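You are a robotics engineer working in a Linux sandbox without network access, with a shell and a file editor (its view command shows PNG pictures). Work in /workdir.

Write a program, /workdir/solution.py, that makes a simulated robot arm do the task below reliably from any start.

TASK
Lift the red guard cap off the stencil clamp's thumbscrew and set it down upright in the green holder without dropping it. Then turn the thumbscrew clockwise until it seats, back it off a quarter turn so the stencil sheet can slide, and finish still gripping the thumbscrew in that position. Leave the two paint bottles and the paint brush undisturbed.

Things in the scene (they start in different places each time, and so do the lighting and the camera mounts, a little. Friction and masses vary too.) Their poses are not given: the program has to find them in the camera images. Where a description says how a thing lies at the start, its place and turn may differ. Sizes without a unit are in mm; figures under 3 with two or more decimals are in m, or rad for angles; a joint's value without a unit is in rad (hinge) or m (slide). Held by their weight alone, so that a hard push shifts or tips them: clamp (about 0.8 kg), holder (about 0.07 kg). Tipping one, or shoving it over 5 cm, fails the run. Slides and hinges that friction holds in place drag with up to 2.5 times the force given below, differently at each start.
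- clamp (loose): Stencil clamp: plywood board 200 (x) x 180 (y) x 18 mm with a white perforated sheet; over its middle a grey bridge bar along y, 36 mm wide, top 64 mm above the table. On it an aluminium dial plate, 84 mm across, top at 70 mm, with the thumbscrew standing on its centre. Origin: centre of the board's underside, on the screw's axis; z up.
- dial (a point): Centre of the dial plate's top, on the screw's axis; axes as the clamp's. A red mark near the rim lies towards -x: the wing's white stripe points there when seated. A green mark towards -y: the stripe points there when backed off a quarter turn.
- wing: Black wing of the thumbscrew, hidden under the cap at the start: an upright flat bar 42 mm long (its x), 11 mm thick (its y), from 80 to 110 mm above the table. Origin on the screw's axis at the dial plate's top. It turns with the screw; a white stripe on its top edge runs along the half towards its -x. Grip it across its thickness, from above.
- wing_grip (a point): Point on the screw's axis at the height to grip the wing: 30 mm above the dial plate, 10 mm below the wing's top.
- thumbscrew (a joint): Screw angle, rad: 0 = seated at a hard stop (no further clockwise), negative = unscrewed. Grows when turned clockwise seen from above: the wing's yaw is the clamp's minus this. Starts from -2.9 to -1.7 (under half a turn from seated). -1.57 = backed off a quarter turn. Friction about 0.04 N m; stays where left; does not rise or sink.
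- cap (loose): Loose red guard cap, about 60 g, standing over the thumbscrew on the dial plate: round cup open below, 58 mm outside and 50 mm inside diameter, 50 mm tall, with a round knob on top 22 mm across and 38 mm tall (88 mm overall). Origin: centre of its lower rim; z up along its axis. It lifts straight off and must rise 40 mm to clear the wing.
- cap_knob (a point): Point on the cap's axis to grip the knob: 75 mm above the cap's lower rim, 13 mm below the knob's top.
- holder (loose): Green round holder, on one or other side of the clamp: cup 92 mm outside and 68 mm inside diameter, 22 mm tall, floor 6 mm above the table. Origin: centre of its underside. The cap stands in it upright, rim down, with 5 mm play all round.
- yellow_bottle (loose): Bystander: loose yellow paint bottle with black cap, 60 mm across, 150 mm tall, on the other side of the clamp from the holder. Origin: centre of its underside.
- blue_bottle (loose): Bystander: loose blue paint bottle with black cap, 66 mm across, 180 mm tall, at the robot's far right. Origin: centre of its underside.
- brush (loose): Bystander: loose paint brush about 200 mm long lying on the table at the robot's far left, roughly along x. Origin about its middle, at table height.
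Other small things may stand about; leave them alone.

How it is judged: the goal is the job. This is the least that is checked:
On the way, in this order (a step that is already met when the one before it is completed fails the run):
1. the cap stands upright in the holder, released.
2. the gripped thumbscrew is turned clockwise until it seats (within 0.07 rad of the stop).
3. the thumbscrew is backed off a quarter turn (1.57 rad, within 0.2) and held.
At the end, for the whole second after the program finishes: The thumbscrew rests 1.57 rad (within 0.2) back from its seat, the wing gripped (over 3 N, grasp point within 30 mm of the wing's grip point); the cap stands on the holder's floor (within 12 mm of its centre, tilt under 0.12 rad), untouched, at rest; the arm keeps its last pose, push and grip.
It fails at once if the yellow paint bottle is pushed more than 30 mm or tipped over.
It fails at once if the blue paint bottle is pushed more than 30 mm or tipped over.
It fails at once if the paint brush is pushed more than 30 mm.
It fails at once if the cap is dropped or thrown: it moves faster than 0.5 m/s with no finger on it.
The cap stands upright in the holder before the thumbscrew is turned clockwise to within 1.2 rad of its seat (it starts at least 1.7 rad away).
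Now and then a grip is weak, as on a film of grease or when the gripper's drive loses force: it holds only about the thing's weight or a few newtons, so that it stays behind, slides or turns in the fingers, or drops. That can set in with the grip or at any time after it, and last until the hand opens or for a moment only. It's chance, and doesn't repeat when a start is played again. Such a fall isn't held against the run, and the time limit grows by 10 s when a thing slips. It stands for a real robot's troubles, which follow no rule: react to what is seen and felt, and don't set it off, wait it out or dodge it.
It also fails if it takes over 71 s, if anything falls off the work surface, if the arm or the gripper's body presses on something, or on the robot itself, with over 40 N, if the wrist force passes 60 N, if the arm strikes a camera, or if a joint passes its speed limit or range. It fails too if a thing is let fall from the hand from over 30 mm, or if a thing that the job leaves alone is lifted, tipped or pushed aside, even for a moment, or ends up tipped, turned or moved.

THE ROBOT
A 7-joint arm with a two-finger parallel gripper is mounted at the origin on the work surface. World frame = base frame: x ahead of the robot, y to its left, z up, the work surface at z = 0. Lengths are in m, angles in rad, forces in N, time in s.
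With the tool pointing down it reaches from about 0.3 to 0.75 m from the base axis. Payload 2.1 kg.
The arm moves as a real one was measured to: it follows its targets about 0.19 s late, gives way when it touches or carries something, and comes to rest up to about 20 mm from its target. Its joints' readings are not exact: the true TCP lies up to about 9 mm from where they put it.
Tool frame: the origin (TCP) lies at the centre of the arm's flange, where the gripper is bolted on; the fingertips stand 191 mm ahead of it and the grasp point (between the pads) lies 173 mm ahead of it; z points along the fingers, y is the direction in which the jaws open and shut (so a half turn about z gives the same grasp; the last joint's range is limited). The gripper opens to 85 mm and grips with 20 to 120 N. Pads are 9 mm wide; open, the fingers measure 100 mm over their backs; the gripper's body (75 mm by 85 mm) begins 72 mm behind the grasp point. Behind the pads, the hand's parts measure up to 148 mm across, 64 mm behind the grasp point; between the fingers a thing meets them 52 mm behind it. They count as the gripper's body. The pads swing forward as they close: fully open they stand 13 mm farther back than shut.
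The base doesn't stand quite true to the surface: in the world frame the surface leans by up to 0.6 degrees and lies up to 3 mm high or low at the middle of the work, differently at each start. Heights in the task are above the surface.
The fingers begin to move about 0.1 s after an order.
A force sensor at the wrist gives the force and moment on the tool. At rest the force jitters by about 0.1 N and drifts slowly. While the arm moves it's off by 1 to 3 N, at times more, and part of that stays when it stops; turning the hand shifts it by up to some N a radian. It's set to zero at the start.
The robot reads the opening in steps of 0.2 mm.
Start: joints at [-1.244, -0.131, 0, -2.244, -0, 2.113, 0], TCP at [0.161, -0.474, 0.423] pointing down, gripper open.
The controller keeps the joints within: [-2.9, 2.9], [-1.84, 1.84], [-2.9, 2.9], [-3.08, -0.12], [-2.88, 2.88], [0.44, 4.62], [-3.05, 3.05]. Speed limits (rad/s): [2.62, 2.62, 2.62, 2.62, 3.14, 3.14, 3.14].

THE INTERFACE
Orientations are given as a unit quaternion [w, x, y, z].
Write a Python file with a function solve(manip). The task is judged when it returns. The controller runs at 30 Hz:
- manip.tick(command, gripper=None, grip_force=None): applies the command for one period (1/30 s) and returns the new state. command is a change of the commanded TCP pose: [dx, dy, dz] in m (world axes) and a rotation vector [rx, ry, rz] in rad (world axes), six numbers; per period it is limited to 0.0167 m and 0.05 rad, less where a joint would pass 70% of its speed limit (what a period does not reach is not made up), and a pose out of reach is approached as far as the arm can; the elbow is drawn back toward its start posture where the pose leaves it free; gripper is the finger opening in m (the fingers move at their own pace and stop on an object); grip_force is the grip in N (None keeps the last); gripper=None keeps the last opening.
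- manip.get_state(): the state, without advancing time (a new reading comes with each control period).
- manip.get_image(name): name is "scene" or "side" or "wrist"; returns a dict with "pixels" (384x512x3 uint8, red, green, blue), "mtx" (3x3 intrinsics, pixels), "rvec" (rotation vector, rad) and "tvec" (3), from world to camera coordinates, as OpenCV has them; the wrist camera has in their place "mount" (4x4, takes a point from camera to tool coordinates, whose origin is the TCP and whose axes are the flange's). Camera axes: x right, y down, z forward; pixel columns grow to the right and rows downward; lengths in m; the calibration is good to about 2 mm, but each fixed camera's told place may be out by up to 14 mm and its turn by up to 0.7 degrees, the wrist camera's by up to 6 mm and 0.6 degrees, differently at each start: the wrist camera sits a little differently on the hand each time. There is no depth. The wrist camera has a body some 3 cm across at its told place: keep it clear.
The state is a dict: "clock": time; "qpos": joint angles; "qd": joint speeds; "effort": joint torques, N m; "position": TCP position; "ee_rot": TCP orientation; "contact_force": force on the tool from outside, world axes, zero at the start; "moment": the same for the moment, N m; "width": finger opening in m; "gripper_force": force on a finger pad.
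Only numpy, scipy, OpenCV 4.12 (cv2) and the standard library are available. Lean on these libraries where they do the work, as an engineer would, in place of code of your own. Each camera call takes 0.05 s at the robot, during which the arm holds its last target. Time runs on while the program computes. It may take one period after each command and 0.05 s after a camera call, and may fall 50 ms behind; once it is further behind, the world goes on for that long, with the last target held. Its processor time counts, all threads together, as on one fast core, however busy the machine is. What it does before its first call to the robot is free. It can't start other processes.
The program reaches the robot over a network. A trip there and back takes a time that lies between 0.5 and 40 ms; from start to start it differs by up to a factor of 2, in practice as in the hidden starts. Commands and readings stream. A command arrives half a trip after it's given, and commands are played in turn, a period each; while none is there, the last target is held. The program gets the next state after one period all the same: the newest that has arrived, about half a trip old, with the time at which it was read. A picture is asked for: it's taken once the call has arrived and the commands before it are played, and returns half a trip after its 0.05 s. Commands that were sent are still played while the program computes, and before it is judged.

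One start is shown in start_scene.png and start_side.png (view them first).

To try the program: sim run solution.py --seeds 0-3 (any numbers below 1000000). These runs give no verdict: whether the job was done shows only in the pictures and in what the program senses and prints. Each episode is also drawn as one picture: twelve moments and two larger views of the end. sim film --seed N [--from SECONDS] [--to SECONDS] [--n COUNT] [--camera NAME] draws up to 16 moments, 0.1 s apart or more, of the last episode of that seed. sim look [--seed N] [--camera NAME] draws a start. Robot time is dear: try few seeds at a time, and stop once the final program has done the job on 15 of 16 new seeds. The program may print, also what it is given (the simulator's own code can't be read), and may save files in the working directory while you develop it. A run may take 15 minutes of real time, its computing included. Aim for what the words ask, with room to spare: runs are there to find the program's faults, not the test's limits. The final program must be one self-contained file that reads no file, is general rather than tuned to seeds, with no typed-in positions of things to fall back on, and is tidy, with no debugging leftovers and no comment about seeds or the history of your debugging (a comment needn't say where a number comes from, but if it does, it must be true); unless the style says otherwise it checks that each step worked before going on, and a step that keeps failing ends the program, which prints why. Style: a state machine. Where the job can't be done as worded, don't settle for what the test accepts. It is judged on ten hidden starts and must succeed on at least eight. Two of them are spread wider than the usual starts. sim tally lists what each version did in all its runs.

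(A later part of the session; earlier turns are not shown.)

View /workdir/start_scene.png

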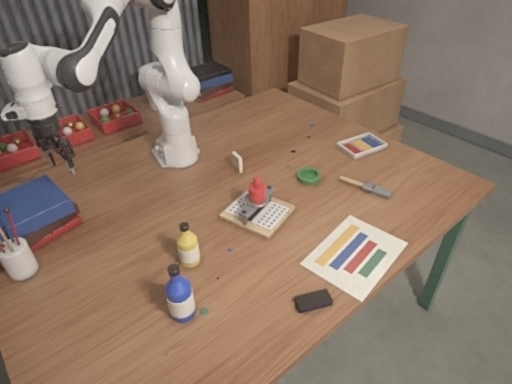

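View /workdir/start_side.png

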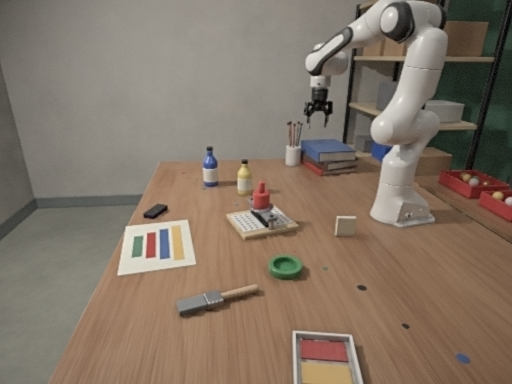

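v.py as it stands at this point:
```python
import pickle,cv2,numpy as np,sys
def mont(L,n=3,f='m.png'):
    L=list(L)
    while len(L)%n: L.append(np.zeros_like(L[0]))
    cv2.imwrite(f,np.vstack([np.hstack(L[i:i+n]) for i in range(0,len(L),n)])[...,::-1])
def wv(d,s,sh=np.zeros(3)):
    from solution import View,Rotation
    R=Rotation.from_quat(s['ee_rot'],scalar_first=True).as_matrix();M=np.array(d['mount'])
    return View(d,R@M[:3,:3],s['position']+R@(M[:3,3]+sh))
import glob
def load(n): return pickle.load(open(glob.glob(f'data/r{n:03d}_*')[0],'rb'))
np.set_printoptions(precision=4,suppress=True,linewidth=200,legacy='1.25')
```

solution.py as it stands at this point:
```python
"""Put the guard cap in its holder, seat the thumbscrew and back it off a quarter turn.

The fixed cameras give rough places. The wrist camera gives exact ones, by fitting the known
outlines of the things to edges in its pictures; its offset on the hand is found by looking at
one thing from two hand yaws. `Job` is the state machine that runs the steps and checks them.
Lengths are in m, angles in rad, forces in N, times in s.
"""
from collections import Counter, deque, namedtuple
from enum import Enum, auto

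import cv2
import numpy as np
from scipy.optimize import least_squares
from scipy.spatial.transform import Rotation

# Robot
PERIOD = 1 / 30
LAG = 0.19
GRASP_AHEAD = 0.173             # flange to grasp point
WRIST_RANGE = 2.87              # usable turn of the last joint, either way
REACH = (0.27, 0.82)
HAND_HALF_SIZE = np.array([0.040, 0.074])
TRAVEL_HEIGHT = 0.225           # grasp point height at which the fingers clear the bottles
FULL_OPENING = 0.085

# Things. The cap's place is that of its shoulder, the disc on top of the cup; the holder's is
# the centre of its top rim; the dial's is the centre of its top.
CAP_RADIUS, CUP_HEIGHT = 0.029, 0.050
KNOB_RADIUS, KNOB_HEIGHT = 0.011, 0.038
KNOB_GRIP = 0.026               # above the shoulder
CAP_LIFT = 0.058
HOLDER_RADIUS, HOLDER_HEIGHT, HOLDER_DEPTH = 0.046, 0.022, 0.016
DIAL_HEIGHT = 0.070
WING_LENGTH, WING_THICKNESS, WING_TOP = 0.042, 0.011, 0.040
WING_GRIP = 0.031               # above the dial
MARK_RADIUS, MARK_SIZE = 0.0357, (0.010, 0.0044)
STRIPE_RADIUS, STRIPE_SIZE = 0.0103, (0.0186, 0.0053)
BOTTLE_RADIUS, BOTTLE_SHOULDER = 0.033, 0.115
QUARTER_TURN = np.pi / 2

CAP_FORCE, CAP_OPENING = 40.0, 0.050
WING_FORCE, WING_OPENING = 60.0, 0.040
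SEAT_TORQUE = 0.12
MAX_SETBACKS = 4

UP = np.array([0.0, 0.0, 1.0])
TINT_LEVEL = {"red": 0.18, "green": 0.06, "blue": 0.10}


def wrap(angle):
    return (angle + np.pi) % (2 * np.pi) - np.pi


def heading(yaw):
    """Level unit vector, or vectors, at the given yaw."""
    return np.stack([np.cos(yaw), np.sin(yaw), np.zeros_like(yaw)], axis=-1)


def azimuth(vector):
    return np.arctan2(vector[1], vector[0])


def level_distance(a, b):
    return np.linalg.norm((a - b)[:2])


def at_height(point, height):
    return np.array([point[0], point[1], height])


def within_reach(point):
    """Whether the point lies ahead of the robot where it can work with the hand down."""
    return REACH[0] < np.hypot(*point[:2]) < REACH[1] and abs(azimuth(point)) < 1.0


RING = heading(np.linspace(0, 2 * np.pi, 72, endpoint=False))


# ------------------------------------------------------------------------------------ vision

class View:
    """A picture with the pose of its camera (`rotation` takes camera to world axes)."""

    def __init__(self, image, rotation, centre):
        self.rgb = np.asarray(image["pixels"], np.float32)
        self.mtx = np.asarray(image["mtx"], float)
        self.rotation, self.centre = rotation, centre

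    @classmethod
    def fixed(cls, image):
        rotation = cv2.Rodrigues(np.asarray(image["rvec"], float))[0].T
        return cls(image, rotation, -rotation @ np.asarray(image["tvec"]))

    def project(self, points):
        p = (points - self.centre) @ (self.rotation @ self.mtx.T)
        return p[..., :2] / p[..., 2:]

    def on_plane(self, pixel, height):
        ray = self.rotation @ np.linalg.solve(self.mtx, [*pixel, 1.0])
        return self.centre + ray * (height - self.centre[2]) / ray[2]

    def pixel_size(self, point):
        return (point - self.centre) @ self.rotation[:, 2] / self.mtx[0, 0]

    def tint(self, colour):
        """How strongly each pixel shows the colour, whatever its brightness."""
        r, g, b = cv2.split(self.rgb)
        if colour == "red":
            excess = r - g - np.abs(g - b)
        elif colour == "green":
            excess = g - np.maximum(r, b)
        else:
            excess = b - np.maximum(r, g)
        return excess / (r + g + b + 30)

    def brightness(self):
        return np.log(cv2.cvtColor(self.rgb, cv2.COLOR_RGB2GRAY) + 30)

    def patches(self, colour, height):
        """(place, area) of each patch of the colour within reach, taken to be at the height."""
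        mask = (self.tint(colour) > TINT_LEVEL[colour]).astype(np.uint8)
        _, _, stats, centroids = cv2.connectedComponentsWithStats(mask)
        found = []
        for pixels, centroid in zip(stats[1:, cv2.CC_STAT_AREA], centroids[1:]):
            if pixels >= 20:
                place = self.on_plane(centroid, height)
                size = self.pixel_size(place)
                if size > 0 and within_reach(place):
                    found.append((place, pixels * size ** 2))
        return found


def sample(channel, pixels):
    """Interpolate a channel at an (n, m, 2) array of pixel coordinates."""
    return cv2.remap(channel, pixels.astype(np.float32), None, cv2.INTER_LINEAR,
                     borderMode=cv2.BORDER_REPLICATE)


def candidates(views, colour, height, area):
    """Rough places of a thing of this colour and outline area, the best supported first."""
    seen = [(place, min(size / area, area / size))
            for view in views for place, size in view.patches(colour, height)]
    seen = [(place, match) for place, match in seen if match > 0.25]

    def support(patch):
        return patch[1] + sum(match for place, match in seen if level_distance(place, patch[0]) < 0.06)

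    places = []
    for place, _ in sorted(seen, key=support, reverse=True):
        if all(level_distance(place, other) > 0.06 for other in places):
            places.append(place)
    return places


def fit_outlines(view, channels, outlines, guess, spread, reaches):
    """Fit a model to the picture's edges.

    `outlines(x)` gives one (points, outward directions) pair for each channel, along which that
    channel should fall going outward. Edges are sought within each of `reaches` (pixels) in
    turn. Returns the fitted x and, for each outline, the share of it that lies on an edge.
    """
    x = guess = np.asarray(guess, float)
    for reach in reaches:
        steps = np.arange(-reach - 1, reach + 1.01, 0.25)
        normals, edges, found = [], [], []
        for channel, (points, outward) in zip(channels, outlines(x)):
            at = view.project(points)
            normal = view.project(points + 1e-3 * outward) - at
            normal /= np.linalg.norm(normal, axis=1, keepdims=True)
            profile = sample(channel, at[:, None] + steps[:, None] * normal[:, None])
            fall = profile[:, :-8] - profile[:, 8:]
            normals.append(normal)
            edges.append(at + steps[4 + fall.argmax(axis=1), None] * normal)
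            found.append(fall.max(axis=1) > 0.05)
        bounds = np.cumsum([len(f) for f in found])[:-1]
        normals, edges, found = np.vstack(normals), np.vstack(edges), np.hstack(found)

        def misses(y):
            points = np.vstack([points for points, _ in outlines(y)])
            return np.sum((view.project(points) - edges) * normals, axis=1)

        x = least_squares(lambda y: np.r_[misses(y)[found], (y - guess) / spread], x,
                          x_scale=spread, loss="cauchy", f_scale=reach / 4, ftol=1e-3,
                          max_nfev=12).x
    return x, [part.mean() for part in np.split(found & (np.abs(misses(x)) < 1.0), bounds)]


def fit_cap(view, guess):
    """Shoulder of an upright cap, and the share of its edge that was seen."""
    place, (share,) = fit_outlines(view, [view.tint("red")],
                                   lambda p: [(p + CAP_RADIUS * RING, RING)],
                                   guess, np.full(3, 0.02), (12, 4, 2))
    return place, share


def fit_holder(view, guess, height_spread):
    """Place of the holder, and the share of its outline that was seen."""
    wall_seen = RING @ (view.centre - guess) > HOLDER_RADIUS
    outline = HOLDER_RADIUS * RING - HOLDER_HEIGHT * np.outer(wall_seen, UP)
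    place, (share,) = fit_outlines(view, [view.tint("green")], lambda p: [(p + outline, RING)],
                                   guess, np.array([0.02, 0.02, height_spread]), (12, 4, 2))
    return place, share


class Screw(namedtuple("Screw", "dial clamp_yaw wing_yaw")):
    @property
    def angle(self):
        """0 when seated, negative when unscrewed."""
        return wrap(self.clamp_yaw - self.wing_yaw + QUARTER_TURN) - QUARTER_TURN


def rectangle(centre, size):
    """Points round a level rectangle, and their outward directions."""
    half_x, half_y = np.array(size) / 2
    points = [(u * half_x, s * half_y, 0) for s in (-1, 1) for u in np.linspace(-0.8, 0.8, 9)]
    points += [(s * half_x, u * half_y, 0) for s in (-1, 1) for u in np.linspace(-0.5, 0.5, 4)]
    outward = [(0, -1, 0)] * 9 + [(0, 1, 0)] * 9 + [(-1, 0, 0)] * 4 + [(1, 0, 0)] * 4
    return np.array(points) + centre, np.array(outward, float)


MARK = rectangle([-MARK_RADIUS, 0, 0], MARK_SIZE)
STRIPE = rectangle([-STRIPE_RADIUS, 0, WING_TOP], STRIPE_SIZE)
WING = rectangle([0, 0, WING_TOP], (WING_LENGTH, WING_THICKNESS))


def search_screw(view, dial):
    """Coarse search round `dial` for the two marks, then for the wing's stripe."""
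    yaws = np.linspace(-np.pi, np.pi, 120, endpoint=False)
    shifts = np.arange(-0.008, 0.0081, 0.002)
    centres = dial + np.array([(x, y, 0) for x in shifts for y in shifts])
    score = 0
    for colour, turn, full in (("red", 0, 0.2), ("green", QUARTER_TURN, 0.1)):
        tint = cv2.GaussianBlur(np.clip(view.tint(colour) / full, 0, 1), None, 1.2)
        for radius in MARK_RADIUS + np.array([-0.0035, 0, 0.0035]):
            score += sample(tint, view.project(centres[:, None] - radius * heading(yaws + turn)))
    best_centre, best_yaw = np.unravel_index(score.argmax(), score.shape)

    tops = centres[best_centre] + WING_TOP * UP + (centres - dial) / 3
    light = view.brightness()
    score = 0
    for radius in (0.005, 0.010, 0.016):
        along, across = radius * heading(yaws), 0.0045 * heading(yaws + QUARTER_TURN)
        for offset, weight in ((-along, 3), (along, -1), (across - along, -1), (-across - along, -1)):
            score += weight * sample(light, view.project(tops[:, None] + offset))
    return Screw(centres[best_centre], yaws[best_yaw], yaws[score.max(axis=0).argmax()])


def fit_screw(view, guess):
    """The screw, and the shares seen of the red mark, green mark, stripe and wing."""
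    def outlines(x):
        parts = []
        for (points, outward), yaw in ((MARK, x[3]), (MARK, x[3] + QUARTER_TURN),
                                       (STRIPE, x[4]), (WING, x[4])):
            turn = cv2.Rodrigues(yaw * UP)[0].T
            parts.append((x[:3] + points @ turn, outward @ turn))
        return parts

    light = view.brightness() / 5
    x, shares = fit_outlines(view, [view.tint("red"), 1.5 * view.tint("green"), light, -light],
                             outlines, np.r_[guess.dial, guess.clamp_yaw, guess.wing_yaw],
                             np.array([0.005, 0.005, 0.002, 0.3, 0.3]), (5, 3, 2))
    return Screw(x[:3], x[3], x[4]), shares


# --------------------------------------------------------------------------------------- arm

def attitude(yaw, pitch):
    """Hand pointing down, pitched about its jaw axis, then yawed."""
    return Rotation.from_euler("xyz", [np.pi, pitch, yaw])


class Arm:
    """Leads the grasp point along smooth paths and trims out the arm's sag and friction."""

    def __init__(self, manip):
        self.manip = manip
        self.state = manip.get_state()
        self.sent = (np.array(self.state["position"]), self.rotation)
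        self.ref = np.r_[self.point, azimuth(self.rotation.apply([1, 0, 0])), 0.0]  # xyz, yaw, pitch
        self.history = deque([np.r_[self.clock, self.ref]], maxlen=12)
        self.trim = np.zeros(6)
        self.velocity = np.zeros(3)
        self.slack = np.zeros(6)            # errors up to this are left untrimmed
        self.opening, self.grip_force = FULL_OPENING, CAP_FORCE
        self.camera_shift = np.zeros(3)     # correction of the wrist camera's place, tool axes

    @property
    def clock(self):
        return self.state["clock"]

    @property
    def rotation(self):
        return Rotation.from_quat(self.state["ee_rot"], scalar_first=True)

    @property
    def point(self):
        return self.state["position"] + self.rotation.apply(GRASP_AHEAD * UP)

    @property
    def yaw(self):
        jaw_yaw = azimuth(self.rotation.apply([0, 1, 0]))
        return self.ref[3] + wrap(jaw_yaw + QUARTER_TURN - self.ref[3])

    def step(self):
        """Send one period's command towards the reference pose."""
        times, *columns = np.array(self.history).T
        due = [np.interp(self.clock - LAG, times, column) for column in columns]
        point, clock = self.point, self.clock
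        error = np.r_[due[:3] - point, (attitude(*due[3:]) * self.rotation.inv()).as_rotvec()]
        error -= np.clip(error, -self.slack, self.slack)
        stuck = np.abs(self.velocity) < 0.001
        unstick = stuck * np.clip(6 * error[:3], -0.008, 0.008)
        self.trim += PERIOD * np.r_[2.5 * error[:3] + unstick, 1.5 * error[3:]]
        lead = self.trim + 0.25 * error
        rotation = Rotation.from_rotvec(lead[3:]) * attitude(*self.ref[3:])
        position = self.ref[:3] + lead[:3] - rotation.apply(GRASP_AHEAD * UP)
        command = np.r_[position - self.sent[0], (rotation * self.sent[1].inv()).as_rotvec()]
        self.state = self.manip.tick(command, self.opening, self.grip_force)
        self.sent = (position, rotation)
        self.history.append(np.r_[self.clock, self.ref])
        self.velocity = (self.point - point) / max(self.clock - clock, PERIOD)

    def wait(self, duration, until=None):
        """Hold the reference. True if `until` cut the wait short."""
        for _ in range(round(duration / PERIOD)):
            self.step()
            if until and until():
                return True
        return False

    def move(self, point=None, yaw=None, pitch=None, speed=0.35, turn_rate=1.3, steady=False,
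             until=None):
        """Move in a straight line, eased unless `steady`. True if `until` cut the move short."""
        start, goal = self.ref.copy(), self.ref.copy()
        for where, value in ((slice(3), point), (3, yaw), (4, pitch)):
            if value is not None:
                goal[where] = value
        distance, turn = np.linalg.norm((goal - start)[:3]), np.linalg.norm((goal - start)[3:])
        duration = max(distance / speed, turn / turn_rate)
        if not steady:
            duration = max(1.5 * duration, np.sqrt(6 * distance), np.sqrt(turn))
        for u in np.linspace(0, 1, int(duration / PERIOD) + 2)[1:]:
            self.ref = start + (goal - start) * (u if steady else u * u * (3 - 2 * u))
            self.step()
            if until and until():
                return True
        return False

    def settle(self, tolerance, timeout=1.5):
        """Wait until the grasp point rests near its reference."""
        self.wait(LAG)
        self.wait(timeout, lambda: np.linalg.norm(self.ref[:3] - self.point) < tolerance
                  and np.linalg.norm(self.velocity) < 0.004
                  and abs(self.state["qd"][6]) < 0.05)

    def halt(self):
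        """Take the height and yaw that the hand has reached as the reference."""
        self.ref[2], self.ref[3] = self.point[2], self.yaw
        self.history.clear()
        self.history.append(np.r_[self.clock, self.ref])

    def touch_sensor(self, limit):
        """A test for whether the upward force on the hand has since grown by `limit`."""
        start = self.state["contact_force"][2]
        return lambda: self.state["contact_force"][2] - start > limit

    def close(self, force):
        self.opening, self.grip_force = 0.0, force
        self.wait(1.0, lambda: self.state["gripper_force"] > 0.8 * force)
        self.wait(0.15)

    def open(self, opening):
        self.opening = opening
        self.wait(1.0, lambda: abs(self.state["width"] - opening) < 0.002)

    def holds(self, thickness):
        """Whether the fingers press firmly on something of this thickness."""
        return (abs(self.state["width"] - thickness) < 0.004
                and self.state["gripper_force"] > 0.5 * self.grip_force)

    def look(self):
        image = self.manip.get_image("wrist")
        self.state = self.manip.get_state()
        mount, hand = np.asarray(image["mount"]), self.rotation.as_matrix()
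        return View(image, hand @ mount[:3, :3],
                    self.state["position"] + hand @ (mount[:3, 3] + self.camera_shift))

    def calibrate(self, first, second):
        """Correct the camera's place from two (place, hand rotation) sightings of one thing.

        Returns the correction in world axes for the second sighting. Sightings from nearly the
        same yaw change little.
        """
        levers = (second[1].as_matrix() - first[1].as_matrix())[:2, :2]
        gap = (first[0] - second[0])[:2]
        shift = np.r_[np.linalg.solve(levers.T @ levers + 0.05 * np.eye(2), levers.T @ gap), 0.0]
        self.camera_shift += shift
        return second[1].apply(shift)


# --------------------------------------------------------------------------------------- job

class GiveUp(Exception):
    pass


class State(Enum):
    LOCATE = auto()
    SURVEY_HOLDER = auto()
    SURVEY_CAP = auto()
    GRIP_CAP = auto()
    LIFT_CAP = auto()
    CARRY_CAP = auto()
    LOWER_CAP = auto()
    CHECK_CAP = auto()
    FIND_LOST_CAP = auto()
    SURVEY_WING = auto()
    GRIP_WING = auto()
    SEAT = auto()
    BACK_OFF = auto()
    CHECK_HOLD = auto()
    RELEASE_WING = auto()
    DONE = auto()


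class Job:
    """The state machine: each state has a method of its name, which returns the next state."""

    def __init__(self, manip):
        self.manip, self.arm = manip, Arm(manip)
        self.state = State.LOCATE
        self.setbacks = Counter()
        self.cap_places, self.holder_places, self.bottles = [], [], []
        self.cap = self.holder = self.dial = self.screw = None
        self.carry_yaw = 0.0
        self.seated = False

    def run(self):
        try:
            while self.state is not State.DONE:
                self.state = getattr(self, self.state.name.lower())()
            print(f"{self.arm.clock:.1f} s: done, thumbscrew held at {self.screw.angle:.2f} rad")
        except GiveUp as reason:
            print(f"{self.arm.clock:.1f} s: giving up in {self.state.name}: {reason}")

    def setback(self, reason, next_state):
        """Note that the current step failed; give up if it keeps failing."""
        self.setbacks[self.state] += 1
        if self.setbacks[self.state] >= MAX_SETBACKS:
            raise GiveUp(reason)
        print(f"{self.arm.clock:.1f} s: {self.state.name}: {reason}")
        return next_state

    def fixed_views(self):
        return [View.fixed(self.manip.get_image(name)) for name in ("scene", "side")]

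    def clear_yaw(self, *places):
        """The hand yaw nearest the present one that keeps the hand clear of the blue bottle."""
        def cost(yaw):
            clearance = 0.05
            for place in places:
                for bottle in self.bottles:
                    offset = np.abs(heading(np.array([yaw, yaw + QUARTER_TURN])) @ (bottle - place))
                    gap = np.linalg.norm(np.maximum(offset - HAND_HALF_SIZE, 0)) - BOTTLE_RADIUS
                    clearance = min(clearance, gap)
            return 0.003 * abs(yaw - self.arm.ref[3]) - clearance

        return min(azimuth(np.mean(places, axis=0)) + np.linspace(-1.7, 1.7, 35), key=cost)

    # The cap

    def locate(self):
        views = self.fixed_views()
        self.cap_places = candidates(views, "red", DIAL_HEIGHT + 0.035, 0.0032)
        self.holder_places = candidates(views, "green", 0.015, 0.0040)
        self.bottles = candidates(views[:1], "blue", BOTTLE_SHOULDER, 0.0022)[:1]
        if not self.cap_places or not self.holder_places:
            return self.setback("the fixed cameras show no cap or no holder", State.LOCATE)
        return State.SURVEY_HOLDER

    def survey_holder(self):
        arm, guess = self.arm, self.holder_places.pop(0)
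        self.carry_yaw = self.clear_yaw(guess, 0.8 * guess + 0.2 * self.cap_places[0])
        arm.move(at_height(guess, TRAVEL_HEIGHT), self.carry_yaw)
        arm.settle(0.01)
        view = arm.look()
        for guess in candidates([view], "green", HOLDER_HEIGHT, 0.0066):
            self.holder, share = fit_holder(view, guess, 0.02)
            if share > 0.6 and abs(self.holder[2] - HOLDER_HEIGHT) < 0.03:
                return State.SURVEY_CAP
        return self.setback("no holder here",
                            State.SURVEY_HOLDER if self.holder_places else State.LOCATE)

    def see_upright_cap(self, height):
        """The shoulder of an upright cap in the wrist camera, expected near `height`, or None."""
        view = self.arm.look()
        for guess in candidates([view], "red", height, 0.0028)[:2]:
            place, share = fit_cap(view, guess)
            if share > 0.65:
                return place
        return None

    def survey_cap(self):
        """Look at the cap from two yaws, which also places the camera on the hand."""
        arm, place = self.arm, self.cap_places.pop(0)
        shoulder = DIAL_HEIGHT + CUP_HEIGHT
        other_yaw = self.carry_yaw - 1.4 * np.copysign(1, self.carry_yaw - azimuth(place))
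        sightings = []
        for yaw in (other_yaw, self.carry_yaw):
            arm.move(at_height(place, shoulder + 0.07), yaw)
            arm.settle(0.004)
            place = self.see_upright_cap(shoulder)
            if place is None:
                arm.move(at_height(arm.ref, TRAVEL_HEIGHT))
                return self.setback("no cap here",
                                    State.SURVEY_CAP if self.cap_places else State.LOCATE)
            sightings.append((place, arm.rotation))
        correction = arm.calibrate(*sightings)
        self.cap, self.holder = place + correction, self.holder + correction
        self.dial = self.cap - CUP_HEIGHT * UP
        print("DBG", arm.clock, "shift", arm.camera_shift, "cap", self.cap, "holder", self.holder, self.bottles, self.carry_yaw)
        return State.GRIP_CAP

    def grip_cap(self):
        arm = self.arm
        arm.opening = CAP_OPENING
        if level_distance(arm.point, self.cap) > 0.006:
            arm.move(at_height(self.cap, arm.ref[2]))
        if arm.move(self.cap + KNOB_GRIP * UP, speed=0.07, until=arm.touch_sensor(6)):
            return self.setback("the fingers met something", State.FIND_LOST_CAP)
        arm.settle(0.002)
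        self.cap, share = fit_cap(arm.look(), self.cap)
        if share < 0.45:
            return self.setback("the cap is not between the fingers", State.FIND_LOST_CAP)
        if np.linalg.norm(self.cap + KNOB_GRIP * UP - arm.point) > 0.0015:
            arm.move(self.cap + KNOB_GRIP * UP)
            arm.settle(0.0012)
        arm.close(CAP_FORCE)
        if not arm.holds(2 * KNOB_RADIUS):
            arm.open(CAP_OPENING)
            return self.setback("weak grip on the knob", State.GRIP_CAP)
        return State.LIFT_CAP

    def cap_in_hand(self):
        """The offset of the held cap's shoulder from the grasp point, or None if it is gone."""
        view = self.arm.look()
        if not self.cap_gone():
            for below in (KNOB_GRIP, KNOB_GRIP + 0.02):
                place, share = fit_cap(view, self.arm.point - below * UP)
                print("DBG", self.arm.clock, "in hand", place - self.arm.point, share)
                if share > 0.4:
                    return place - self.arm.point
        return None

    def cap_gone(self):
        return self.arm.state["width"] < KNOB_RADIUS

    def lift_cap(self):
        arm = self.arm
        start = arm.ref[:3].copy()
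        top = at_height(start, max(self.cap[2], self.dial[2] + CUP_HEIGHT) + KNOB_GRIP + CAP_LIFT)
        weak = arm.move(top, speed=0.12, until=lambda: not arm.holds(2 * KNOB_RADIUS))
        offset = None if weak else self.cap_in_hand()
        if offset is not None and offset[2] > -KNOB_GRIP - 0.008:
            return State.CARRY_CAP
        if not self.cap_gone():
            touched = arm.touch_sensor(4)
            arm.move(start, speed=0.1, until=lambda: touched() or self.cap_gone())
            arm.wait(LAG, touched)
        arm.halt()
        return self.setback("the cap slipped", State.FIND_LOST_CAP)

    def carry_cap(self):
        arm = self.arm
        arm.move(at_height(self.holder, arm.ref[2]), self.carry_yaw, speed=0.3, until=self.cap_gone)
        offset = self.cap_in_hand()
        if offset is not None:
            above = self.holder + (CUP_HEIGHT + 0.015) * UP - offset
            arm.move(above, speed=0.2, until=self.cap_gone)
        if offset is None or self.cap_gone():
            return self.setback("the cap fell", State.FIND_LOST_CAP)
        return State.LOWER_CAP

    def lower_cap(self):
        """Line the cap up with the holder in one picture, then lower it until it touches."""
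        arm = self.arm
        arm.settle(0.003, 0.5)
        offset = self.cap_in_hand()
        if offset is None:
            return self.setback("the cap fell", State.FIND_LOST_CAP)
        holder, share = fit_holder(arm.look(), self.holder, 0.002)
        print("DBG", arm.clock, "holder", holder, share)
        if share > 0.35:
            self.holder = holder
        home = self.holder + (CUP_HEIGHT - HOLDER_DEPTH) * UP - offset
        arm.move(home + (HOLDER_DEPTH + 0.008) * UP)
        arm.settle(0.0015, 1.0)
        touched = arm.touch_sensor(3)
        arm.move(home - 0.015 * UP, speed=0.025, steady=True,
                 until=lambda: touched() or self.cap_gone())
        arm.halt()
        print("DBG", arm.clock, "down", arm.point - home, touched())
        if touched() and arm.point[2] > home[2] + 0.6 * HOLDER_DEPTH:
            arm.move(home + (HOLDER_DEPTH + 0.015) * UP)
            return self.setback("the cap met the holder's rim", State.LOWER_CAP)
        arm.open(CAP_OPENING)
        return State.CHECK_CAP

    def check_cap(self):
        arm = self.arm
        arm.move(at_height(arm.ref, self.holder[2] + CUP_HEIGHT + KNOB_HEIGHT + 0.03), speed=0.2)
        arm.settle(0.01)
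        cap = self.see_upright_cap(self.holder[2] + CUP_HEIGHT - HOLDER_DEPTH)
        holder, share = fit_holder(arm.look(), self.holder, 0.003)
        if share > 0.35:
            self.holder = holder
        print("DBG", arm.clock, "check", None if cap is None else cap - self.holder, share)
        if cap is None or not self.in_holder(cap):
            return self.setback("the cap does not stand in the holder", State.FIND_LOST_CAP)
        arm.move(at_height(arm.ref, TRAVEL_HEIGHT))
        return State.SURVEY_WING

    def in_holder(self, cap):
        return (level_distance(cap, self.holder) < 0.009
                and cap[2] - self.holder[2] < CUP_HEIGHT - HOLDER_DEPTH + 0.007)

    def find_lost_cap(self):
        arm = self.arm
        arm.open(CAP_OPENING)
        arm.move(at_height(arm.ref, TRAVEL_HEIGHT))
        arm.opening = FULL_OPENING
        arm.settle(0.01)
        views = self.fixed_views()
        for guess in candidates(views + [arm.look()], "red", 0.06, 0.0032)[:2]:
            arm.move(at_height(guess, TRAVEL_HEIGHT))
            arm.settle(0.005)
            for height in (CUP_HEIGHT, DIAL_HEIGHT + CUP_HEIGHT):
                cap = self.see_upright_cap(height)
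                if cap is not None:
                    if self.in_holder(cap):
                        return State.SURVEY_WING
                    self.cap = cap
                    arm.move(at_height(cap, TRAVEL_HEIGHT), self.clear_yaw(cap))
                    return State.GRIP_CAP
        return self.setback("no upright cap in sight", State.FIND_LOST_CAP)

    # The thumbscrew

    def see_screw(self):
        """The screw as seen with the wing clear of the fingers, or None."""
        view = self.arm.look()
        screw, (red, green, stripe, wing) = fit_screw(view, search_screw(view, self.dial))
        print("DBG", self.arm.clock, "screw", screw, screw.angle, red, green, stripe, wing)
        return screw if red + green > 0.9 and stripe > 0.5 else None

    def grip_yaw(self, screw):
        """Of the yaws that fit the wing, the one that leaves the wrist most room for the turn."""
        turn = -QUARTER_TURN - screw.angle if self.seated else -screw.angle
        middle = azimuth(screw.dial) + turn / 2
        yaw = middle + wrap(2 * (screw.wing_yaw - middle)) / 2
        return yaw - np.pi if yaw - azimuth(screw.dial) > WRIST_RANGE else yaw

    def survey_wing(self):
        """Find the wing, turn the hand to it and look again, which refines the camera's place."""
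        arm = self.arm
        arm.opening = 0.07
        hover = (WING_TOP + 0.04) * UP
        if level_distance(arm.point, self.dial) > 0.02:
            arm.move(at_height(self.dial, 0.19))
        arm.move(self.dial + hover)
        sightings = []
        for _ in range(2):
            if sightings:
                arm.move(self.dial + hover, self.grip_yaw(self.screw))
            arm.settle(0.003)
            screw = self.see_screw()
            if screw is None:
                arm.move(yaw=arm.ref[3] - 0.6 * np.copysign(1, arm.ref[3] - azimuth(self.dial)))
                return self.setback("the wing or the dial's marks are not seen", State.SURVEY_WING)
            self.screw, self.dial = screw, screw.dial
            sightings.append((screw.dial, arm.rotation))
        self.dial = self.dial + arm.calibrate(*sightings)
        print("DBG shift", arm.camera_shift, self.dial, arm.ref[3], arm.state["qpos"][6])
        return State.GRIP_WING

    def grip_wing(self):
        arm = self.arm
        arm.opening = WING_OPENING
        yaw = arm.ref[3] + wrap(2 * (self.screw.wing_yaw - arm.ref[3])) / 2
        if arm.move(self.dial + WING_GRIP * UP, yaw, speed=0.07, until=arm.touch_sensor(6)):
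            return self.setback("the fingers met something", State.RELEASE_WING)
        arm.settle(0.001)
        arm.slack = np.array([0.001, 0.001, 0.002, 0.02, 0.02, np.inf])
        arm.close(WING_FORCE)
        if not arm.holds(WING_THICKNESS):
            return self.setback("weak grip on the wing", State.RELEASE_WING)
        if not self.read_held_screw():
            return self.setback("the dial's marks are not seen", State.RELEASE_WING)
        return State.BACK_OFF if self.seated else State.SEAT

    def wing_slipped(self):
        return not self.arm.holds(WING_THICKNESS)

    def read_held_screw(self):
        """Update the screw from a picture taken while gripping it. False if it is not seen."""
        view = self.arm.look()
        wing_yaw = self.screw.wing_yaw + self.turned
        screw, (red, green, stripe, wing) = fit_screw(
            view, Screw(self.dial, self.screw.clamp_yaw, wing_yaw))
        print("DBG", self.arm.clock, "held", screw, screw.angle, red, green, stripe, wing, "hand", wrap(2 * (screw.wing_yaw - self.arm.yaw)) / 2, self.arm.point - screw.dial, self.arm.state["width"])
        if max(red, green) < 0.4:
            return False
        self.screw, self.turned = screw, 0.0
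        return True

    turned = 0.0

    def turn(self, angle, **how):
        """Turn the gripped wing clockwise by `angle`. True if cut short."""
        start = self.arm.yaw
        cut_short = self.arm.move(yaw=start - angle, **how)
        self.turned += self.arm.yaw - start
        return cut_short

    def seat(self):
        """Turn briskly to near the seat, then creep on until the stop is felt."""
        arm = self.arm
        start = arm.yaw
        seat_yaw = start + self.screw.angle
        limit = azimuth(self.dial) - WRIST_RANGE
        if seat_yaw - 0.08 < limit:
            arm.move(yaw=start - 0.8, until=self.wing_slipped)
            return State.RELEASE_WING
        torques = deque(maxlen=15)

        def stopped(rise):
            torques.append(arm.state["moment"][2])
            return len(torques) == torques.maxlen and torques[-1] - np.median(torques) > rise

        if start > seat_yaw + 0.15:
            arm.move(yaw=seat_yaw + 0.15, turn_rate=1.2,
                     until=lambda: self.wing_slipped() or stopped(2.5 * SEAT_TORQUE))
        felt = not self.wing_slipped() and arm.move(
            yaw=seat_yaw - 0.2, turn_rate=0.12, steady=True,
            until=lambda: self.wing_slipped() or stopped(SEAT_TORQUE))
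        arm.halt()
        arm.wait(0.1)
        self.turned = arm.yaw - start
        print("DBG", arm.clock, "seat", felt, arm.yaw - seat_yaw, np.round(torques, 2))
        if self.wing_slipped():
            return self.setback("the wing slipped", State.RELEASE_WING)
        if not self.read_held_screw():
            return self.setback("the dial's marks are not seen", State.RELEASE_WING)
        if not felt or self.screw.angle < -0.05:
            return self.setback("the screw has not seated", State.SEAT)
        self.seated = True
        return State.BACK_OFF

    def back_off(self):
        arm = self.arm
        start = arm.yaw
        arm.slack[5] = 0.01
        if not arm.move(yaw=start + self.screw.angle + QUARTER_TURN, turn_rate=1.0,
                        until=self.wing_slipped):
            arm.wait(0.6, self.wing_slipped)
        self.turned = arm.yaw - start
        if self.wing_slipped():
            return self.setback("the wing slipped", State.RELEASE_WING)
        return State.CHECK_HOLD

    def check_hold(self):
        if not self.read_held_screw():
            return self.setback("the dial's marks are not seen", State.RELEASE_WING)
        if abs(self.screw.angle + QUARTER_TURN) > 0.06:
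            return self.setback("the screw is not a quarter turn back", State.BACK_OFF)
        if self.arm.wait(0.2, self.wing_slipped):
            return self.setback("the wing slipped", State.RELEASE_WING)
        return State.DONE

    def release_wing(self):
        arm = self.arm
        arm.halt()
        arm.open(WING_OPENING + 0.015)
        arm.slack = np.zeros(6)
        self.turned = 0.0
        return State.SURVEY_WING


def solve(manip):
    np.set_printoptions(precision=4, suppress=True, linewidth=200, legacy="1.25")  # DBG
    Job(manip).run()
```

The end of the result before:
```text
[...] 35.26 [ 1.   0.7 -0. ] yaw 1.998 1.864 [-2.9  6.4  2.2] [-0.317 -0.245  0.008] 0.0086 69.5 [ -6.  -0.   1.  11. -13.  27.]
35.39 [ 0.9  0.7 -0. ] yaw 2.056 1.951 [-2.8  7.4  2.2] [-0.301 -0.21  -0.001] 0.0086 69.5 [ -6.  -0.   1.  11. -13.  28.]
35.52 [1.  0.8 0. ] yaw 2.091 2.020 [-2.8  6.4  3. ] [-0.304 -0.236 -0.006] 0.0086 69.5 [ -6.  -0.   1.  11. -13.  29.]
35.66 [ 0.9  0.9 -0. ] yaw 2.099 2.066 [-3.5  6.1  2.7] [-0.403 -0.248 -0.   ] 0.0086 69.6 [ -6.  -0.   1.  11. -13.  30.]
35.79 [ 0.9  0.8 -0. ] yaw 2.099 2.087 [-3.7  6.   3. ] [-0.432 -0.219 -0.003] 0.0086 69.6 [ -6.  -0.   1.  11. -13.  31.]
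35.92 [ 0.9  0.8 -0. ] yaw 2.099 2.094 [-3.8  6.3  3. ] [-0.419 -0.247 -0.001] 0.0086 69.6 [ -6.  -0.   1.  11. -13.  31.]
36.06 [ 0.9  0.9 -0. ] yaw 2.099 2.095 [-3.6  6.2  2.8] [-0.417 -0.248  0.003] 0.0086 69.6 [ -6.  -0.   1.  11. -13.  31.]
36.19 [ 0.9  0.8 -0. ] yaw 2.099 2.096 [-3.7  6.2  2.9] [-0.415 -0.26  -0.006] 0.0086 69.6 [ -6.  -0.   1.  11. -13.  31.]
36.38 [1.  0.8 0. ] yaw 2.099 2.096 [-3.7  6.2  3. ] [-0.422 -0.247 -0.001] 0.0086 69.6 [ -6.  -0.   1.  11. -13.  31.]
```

```bash
cd /workdir; python3 - <<'E'
s=open('solution.py').read()
old=s[s.index("        x = least_squares(lambda y: np.r_[misses"):s.index("    return x, [part.mean()")]
s=s.replace(old,'''        def residuals(y):
            # Cauchy-weighted misses, so that stray edges count little; the prior counts in full.
            miss = misses(y)[found] / (reach / 4)
            return np.r_[np.sign(miss) * np.sqrt(np.log1p(miss ** 2)), (y - guess) / spread]

        x = least_squares(residuals, x, x_scale=spread, ftol=1e-3, max_nfev=12).x
''')
open('solution.py','w').write(s)
E
cat > t6.py <<'E'
from v import *
import solution as S
from solution import *
runs={7:([-.0057,.0014,0],[.5988,.022,.0742],(33,41)),5:([-.0045,-.0033,0],[.4659,.1459,.071],(22,29.2)),6:([-.0062,.0015,0],[.4212,-.1167,.0664],(24,29)),0:([-.0043,-.0042,0],[.4667,.1464,.0704],(26,40))}
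for k,(sh,dial,(a,b)) in runs.items():
    log,ims=load(k); print(k)
    for n,d,s in ims:
        if a<s['clock']<b:
            v=wv(d,s,np.array(sh)); g=search_screw(v,np.array(dial)); sc,q=fit_screw(v,g)
            light=v.brightness()/5; row=[]
            def f(ch,parts):
                def o(x): return [(x[:3]+P@cv2.Rodrigues((x[3]+dy)*UP)[0].T,N@cv2.Rodrigues((x[3]+dy)*UP)[0].T) for (P,N),dy in parts]
                return fit_outlines(v,ch,o,np.r_[sc.dial[:2],dial[2]+.001,0],np.array([.01,.01,1e-5,.1]),(3,2))[0]
            m=f([v.tint('red'),1.5*v.tint('green')],[(MARK,sc.clamp_yaw),(MARK,sc.clamp_yaw+np.pi/2)])
            st=f([light],[(STRIPE,sc.wing_yaw)]); w=f([-light],[(WING,sc.wing_yaw)])
            print('%.1f'%s['clock'],((sc.dial-dial)*1e3).round(1),round(sc.angle,3),np.round(q,2),'marks',((m[:2]-dial[:2])*1e3).round(1),m[3].round(3),'stripe',((st[:2]-dial[:2])*1e3).round(1),st[3].round(3),'wing',((w[:2]-dial[:2])*1e3).round(1),w[3].round(3),'cam',((v.centre-dial)*1e3).round(0),round(sc.wing_yaw,2),round(sc.clamp_yaw,2))
E
python3 t6.py
```

```text
7
33.5 [-0.9  0.6  3.7] -2.169 [1.   1.   1.   0.46] marks [-0.7  0. ] 0.005 stripe [-0.6 -0.6] 0.007 wing [-0.8  1. ] -0.011 cam [-28.  72. 232.] 1.6 -0.56
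37.1 [-1.8 -0.3  0.6] -2.149 [0.81 1.   1.   0.65] marks [-1.5 -0.2] 0.0 stripe [-2.  -0.4] 0.005 wing [-2.7 -0.5] -0.035 cam [  2. -77. 237.] 1.59 -0.56
40.5 [-1.1  0.9  1.7] -2.137 [0.85 1.   1.   0.69] marks [-1.1  1.6] 0.006 stripe [-1.4  1.1] 0.02 wing [-1.2  1.2] 0.023 cam [  2. -75. 187.] 1.58 -0.56
5
22.6 [0.6 1.2 3.4] -1.748 [0.88 0.12 1.   0.46] marks [ 0.1 -0.2] -0.005 stripe [0.9 0.1] 0.012 wing [0.1 1.7] 0.01 cam [-18.  72. 233.] 2.29 0.55
27.1 [1.3 1.1 1.4] -1.74 [0.96 1.   1.   0.62] marks [0.9 1.4] 0.008 stripe [1.5 0.9] 0.001 wing [1.3 1.3] 0.015 cam [ 46. -56. 241.] 2.29 0.55
29.2 [ 2.3  3.5 -0.2] -1.748 [0.85 0.96 1.   0.42] marks [2.1 3.6] 0.013 stripe [2.6 2.9] 0.006 wing [2.8 2.8] 0.032 cam [ 49. -56. 186.] 2.29 0.54
6
24.4 [0.1 0.5 3.2] -2.52 [1.   0.96 0.88 0.69] marks [0.3 0.4] 0.01 stripe [ 0.5 -0.8] 0.009 wing [-0.2  0.9] 0.009 cam [-27.  72. 232.] 2.03 -0.49
28.5 [-0.6  0.6  1.1] -2.532 [0.92 1.   1.   0.81] marks [-0.8  0.9] 0.004 stripe [-0.5  0.7] -0.009 wing [-0.5  0.8] 0.01 cam [ 35. -66. 236.] 2.06 -0.48
0
27.5 [-0.6  1.7  2.2] -1.762 [1.   0.77 0.69 0.62] marks [-0.1  1.6] -0.0 stripe [1. 1.] -0.02 wing [-0.6  1.8] -0.023 cam [-75.   5. 231.] 2.33 0.57
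29.7 [-0.5  0.2  1.5] -1.768 [1.   0.81 1.   0.81] marks [-0.7  0.6] 0.007 stripe [-0.   0.3] -0.018 wing [-0.8  0.1] -0.018 cam [-10. -75. 232.] 2.33 0.56
32.5 [-0.5  0.4  2. ] -1.746 [0.92 0.96 1.   0.46] marks [-1.2  0.9] 0.008 stripe [-0.7  0.3] 0.009 wing [-1.8  2. ] 0.021 cam [ 54. -52. 217.] 2.3 0.55
```

```bash
cd /workdir; python3 - <<'E'
s=open('solution.py').read()
def rep(a,b):
    global s
    assert s.count(a)==1,(a,s.count(a)); s=s.replace(a,b)
rep("np.array([0.005, 0.005, 0.002, 0.3, 0.3])","np.array([0.005, 0.005, 0.0002, 0.3, 0.3])")
rep("KNOB_GRIP = 0.026 ","KNOB_GRIP = 0.029 ")
rep("WING_GRIP = 0.031               # above the dial","WING_GRIP = 0.040               # above the dial; keeps the fingertips off the hub")
rep("SEAT_TORQUE = 0.12","SEAT_TORQUE = 0.08              # rise over the running friction that marks the stop\nPAD_GIVE = 0.035                # angle by which the turning wing trails the hand")
rep("np.array([0.001, 0.001, 0.002, 0.02, 0.02, np.inf])","np.full(6, np.inf)      # the screw guides the hand; trimming would push the clamp")
rep("        arm.slack[5] = 0.01\n","        arm.slack[5] = 0.0\n")
rep("start + self.screw.angle + QUARTER_TURN, turn_rate","start + back + np.copysign(PAD_GIVE, back), turn_rate")
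rep("        arm.slack[5] = 0.0\n","        back = self.screw.angle + QUARTER_TURN\n        arm.slack[5] = 0.0\n")
rep("hover = (WING_TOP + 0.04) * UP","hover = (WING_TOP + 0.04) * UP")
a=s.index("        torques = deque(maxlen=15)"); b=s.index("        arm.halt()\n        arm.wait(0.1)")
s=s[:a]+'''        torques = deque(maxlen=10)

        def jolted():
            torques.append(arm.state["moment"][2])
            return torques[-1] - np.median(torques) > 3 * SEAT_TORQUE or self.wing_slipped()

        felt = (arm.move(yaw=seat_yaw + 0.16, turn_rate=1.2, until=jolted)
                or arm.move(yaw=seat_yaw + 0.06, turn_rate=0.15, steady=True, until=jolted))
        if not felt:
            limit = np.median(torques) + SEAT_TORQUE
            felt = arm.move(yaw=seat_yaw - 0.2, turn_rate=0.12, steady=True,
                            until=lambda: arm.state["moment"][2] > limit or self.wing_slipped())
'''+s[b:]
rep("self.screw.angle < -0.05:","self.screw.angle < -0.03:")
rep('''        weak = arm.move(top, speed=0.12, until=lambda: not arm.holds(2 * KNOB_RADIUS))
''','''        firm = deque([True], maxlen=3)

        def failing():
            firm.append(arm.holds(2 * KNOB_RADIUS))
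            return not any(firm)

        weak = arm.move(top, speed=0.12, until=failing)
''')
rep('''        if not self.cap_gone():
            touched = arm.touch_sensor(4)
            arm.move(start, speed=0.1, until=lambda: touched() or self.cap_gone())
            arm.wait(LAG, touched)
        arm.halt()
        return self.setback("the cap slipped", State.FIND_LOST_CAP)
''','''        touched = arm.touch_sensor(4)
        if not arm.move(start, speed=0.1, until=lambda: touched() or self.cap_gone()):
            arm.wait(LAG, touched)
        arm.halt()
        if self.cap_gone():
            return self.setback("the cap slid out of the fingers", State.FIND_LOST_CAP)
        arm.open(CAP_OPENING)
        return self.setback("the cap slipped and was set back", State.GRIP_CAP)
''')
open('solution.py','w').write(s)
E
cat solution.py rec.py > dev.py; sim run dev.py --seeds 2-5
```

```text
seed 2: ran (42.57 s, 0.06 s of it while the program computed)
  peaks (forces smoothed over 0.04 s; joint_speed as a share of its limit): {'wrist_N': 5.88, 'joint_speed': 0.55}
  printed:
    DBG 9.325 shift [-0.0062  0.0015  0.    ] cap [ 0.4212 -0.1167  0.1165] holder [0.413  0.1723 0.0208] [array([ 0.6244, -0.3995,  0.115 ])] -1.2272513338312119
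    DBG 13.2917 in hand [ 0.0007  0.0003 -0.0291] 0.625
    DBG 14.8083 in hand [ 0.0006  0.0001 -0.0303] 0.625
    DBG 16.3 in hand [ 0.      0.0004 -0.0297] 0.5277777777777778
    DBG 16.35 holder [0.4119 0.1744 0.0228] 0.6111111111111112
    DBG 18.4167 down [ 0.0004  0.     -0.0025] True
    DBG 20.4833 check [ 0.0017 -0.0004  0.0354] 0.7361111111111112
    DBG 24.4333 screw Screw(dial=array([ 0.4217, -0.117 ,  0.0666]), clamp_yaw=-0.4843995625220974, wing_yaw=2.0346074722513086) -2.519007034773406 0.8461538461538461 1.0 0.8846153846153846 0.7307692307692307
    DBG 28.65 screw Screw(dial=array([ 0.4203, -0.1157,  0.0667]), clamp_yaw=-0.4728030649323679, wing_yaw=2.055483860196403) -2.528286925128771 0.9615384615384616 0.8461538461538461 1.0 0.6923076923076923
    DBG shift [-0.0071  0.0019  0.    ] [ 0.421  -0.1163  0.0667] 2.0346074722513086 -2.280979774361861
    DBG 31.7417 held Screw(dial=array([ 0.4219, -0.1151,  0.0668]), clamp_yaw=-0.4861155430310556, wing_yaw=2.037257484501053) -2.5233730275321085 0.0 0.8461538461538461 1.0 0.6538461538461539 hand -0.01810974068407667 [ 0.0006 -0.0017  0.0405] 0.008305
    DBG 37.7083 seat False -0.14541353385578915 [0.07 0.06 0.07 0.06 0.07 0.06 0.07 0.07 0.07 0.07]
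    DBG 37.7583 held Screw(dial=array([ 0.424 , -0.1168,  0.0667]), clamp_yaw=-0.6038193782840012, wing_yaw=-0.5799339631880281) -0.023885415095973528 1.0 0.8461538461538461 0.8461538461538461 0.6923076923076923 hand 0.03348915799803276 [-0.0017  0.0009  0.0406] 0.008305
    37.8 s: SEAT: the screw has not seated
    DBG 38.925 seat True 0.09435127120050657 [-0.06 -0.06 -0.06 -0.05 -0.04 -0.04 -0.    0.02  0.05  0.07]
    DBG 38.975 held Screw(dial=array([ 0.4238, -0.1173,  0.0668]), clamp_yaw=-0.6047758990019082, wing_yaw=-0.5241936349842709) -0.08058226401763768 0.9230769230769231 1.0 0.8461538461538461 0.6153846153846154 hand 0.01872572421772145 [-0.0017  0.0009  0.0406] 0.008305
    39.0 s: SEAT: the screw has not seated
    DBG 40.0417 seat True 0.09406618531253885 [-0.06 -0.06 -0.05 -0.04 -0.03 -0.02 -0.01  0.03  0.07  0.06]
    DBG 40.0917 held Screw(dial=array([ 0.4237, -0.1176,  0.0667]), clamp_yaw=-0.6038913801782233, wing_yaw=-0.5156511636337239) -0.08824021654449954 0.7692307692307693 0.9615384615384616 0.8461538461538461 0.5384615384615384 hand 0.013741960090798866 [-0.0017  0.0009  0.0406] 0.008305
    40.1 s: SEAT: the screw has not seated
    DBG 41.1583 seat True 0.09379852133436062 [-0.06 -0.06 -0.05 -0.05 -0.05 -0.02  0.01  0.03  0.07  0.06]
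    DBG 41.2083 held Screw(dial=array([ 0.4237, -0.1179,  0.0668]), clamp_yaw=-0.6060565346320081, wing_yaw=-0.5248536408888119) -0.08120289374319611 0.8846153846153846 0.9230769230769231 0.8461538461538461 0.5 hand -0.0010865298865692097 [-0.0017  0.001   0.0406] 0.008305
    41.2 s: giving up in SEAT: the screw has not seated
    data/r010_beeb.pkl
seed 3: ran (39.06 s, 0.05 s of it while the program computed)
  peaks (forces smoothed over 0.04 s; joint_speed as a share of its limit): {'wrist_N': 5.27, 'joint_speed': 0.41}
  printed:
    DBG 6.925 shift [-0.0018  0.0005  0.    ] cap [ 0.5422 -0.057   0.1199] holder [ 0.5823 -0.3057  0.0291] [array([ 0.6164, -0.4436,  0.115 ])] -1.243305623089259
    DBG 11.725 in hand [ 0.0001  0.0002 -0.03  ] 0.6527777777777778
    DBG 13.0417 in hand [-0.0004  0.0006 -0.0295] 0.5694444444444444
    DBG 14.5333 in hand [-0.0002  0.0007 -0.0298] 0.6111111111111112
    DBG 14.5833 holder [ 0.5841 -0.3034  0.0265] 0.5972222222222222
    DBG 16.8167 down [-0.0003 -0.0003 -0.0038] True
    DBG 18.7167 check [-0.0008  0.0009  0.0351] 0.8472222222222222
    DBG 22.0667 screw Screw(dial=array([ 0.5438, -0.0566,  0.07  ]), clamp_yaw=0.11956306558639754, wing_yaw=1.947308880541505) -1.8277458149551076 0.9615384615384616 0.5769230769230769 0.6923076923076923 0.46153846153846156
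    DBG 26.3583 screw Screw(dial=array([ 0.5434, -0.0556,  0.0699]), clamp_yaw=0.12722925867466583, wing_yaw=1.9420620899114809) -1.814832831236815 1.0 0.9230769230769231 1.0 0.7692307692307693
    DBG shift [-0.0023  0.0005  0.    ] [ 0.5436 -0.0561  0.0699] 1.9473088805415049 -2.0443969333413468
    DBG 29.0083 held Screw(dial=array([ 0.5429, -0.0555,  0.07  ]), clamp_yaw=0.12227227848222519, wing_yaw=1.9145072604664062) -1.7922349819841807 0.8461538461538461 0.8846153846153846 1.0 0.7692307692307693 hand -0.03470743169282908 [ 0.0003 -0.0005  0.0407] 0.008003000000000001
    DBG 34.0417 seat False -0.1677722651818428 [0.09 0.1  0.09 0.1  0.08 0.09 0.09 0.08 0.1  0.1 ]
    DBG 34.0917 held Screw(dial=array([ 0.5444, -0.054 ,  0.07  ]), clamp_yaw=0.02852566244429234, wing_yaw=0.02832660410528493) 0.000199058339007685 0.8461538461538461 0.6153846153846154 0.9230769230769231 0.46153846153846156 hand 0.03889703679407086 [-0.0005 -0.0006  0.0408] 0.008003000000000001
    34.1 s: SEAT: the screw has not seated
    DBG 35.325 seat True 0.08363637196879417 [-0.08 -0.07 -0.07 -0.08 -0.07 -0.06 -0.04 -0.01  0.01  0.03]
    DBG 35.375 held Screw(dial=array([ 0.5441, -0.0539,  0.07  ]), clamp_yaw=0.02900740547062849, wing_yaw=0.10778398621069175) -0.07877658074006355 0.8076923076923077 0.6153846153846154 1.0 0.5769230769230769 hand 0.03446706647070785 [-0.0004 -0.0008  0.0407] 0.008003000000000001
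    35.4 s: SEAT: the screw has not seated
    DBG 36.5083 seat True 0.08372187944435697 [-0.07 -0.06 -0.07 -0.06 -0.05 -0.03 -0.    0.02  0.05  0.08]
    DBG 36.5583 held Screw(dial=array([ 0.5441, -0.0539,  0.07  ]), clamp_yaw=0.030634496544751068, wing_yaw=0.11278516193921925) -0.08215066539446791 0.6538461538461539 0.6153846153846154 0.9615384615384616 0.5769230769230769 hand 0.034404758694921656 [-0.0003 -0.0008  0.0407] 0.008003000000000001
    36.6 s: SEAT: the screw has not seated
    DBG 37.6583 seat True 0.08357043000876 [-0.07 -0.07 -0.07 -0.07 -0.05 -0.03 -0.01  0.01  0.04  0.07]
    DBG 37.7083 held Screw(dial=array([ 0.5441, -0.0538,  0.07  ]), clamp_yaw=0.02951765727692199, wing_yaw=0.11886105767680603) -0.08934340039988431 0.7307692307692307 0.6153846153846154 1.0 0.5769230769230769 hand 0.039026836014165456 [-0.0003 -0.0009  0.0407] 0.008003000000000001
    37.7 s: giving up in SEAT: the screw has not seated
    data/r009_89b7.pkl
seed 4: ran (41.51 s)
  peaks (forces smoothed over 0.04 s; joint_speed as a share of its limit): {'wrist_N': 5.46, 'joint_speed': 0.56}
  printed:
    DBG 8.3917 shift [-0.0019  0.0005  0.    ] cap [ 0.5618 -0.0698  0.1176] holder [0.5543 0.1942 0.0183] [array([ 0.6232, -0.3739,  0.115 ])] -1.2696451213675446
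    DBG 12.025 in hand [ 0.0003  0.001  -0.0287] 0.5833333333333334
    DBG 13.4083 in hand [-0.0001  0.0018 -0.0282] 0.5833333333333334
    DBG 14.925 in hand [-0.0002  0.0014 -0.0281] 0.5833333333333334
    DBG 14.975 holder [0.5525 0.1968 0.021 ] 0.6111111111111112
    DBG 16.3083 down [-0.0032 -0.0021  0.0148] True
    16.6 s: LOWER_CAP: the cap met the holder's rim
    DBG 17.4 in hand [ 0.0001  0.0013 -0.0288] 0.5416666666666666
    DBG 17.45 holder [0.5526 0.1968 0.0212] 0.5972222222222222
    DBG 20.0833 down [ 0.0018  0.0005 -0.0014] True
    DBG 22.05 check [0.0015 0.0005 0.0362] 0.7638888888888888
    DBG 25.7333 screw Screw(dial=array([ 0.5621, -0.07  ,  0.0677]), clamp_yaw=-0.48660755642037945, wing_yaw=1.8461559474609035) -2.332763503881283 0.8461538461538461 0.8846153846153846 1.0 0.2692307692307692
    DBG 29.6167 screw Screw(dial=array([ 0.5622, -0.0705,  0.0678]), clamp_yaw=-0.47885087451186636, wing_yaw=1.826344362115198) -2.3051952366270645 0.8461538461538461 0.9615384615384616 1.0 0.6923076923076923
    DBG shift [-0.0017  0.0005  0.    ] [ 0.5621 -0.0702  0.0678] 1.8461559474609035 -1.9632025256623418
    DBG 32.375 held Screw(dial=array([ 0.5617, -0.0694,  0.0678]), clamp_yaw=-0.4836298654704069, wing_yaw=1.829198726012052) -2.3128285914824587 0.0 0.8461538461538461 1.0 0.5769230769230769 hand -0.002150012581160654 [ 0.0006 -0.001   0.0407] 0.008607
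    DBG 36.8417 seat True -0.027338887663987066 [0.11 0.1  0.1  0.1  0.1  0.1  0.1  0.1  0.1  0.1 ]
    DBG 36.8917 held Screw(dial=array([ 0.5625, -0.0694,  0.0678]), clamp_yaw=-0.46965583210327716, wing_yaw=-0.499292223037034) 0.029636390933756473 0.8846153846153846 0.6153846153846154 1.0 0.5769230769230769 hand 0.009731511285784977 [-0.0011  0.0004  0.0407] 0.008607
    DBG 40.0083 held Screw(dial=array([ 0.5616, -0.0691,  0.0679]), clamp_yaw=-0.47227772167075954, wing_yaw=1.1213570644894586) -1.593634786160218 0.7692307692307693 0.8461538461538461 1.0 0.6153846153846154 hand -0.010827037866749212 [-0.0003 -0.0011  0.0407] 0.008607
    40.2 s: done, thumbscrew held at -1.59 rad
    data/r011_b4e6.pkl
seed 5: ran (7.35 s)
  peaks (forces smoothed over 0.04 s; joint_speed as a share of its limit): {'wrist_N': 0.98, 'joint_speed': 0.28}
  printed:
    4.2 s: SURVEY_HOLDER: no holder here
    4.9 s: SURVEY_HOLDER: no holder here
    5.6 s: SURVEY_HOLDER: no holder here
    6.0 s: giving up in SURVEY_HOLDER: no holder here
    data/r008_e7bc.pkl
seed 2 drawn, picture: /workdir/pics/film_14_2.png
seed 3 drawn, picture: /workdir/pics/film_14_3.png
seed 4 drawn, picture: /workdir/pics/film_14_4.png
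seed 5 drawn, picture: /workdir/pics/film_14_5.png
4 run
```

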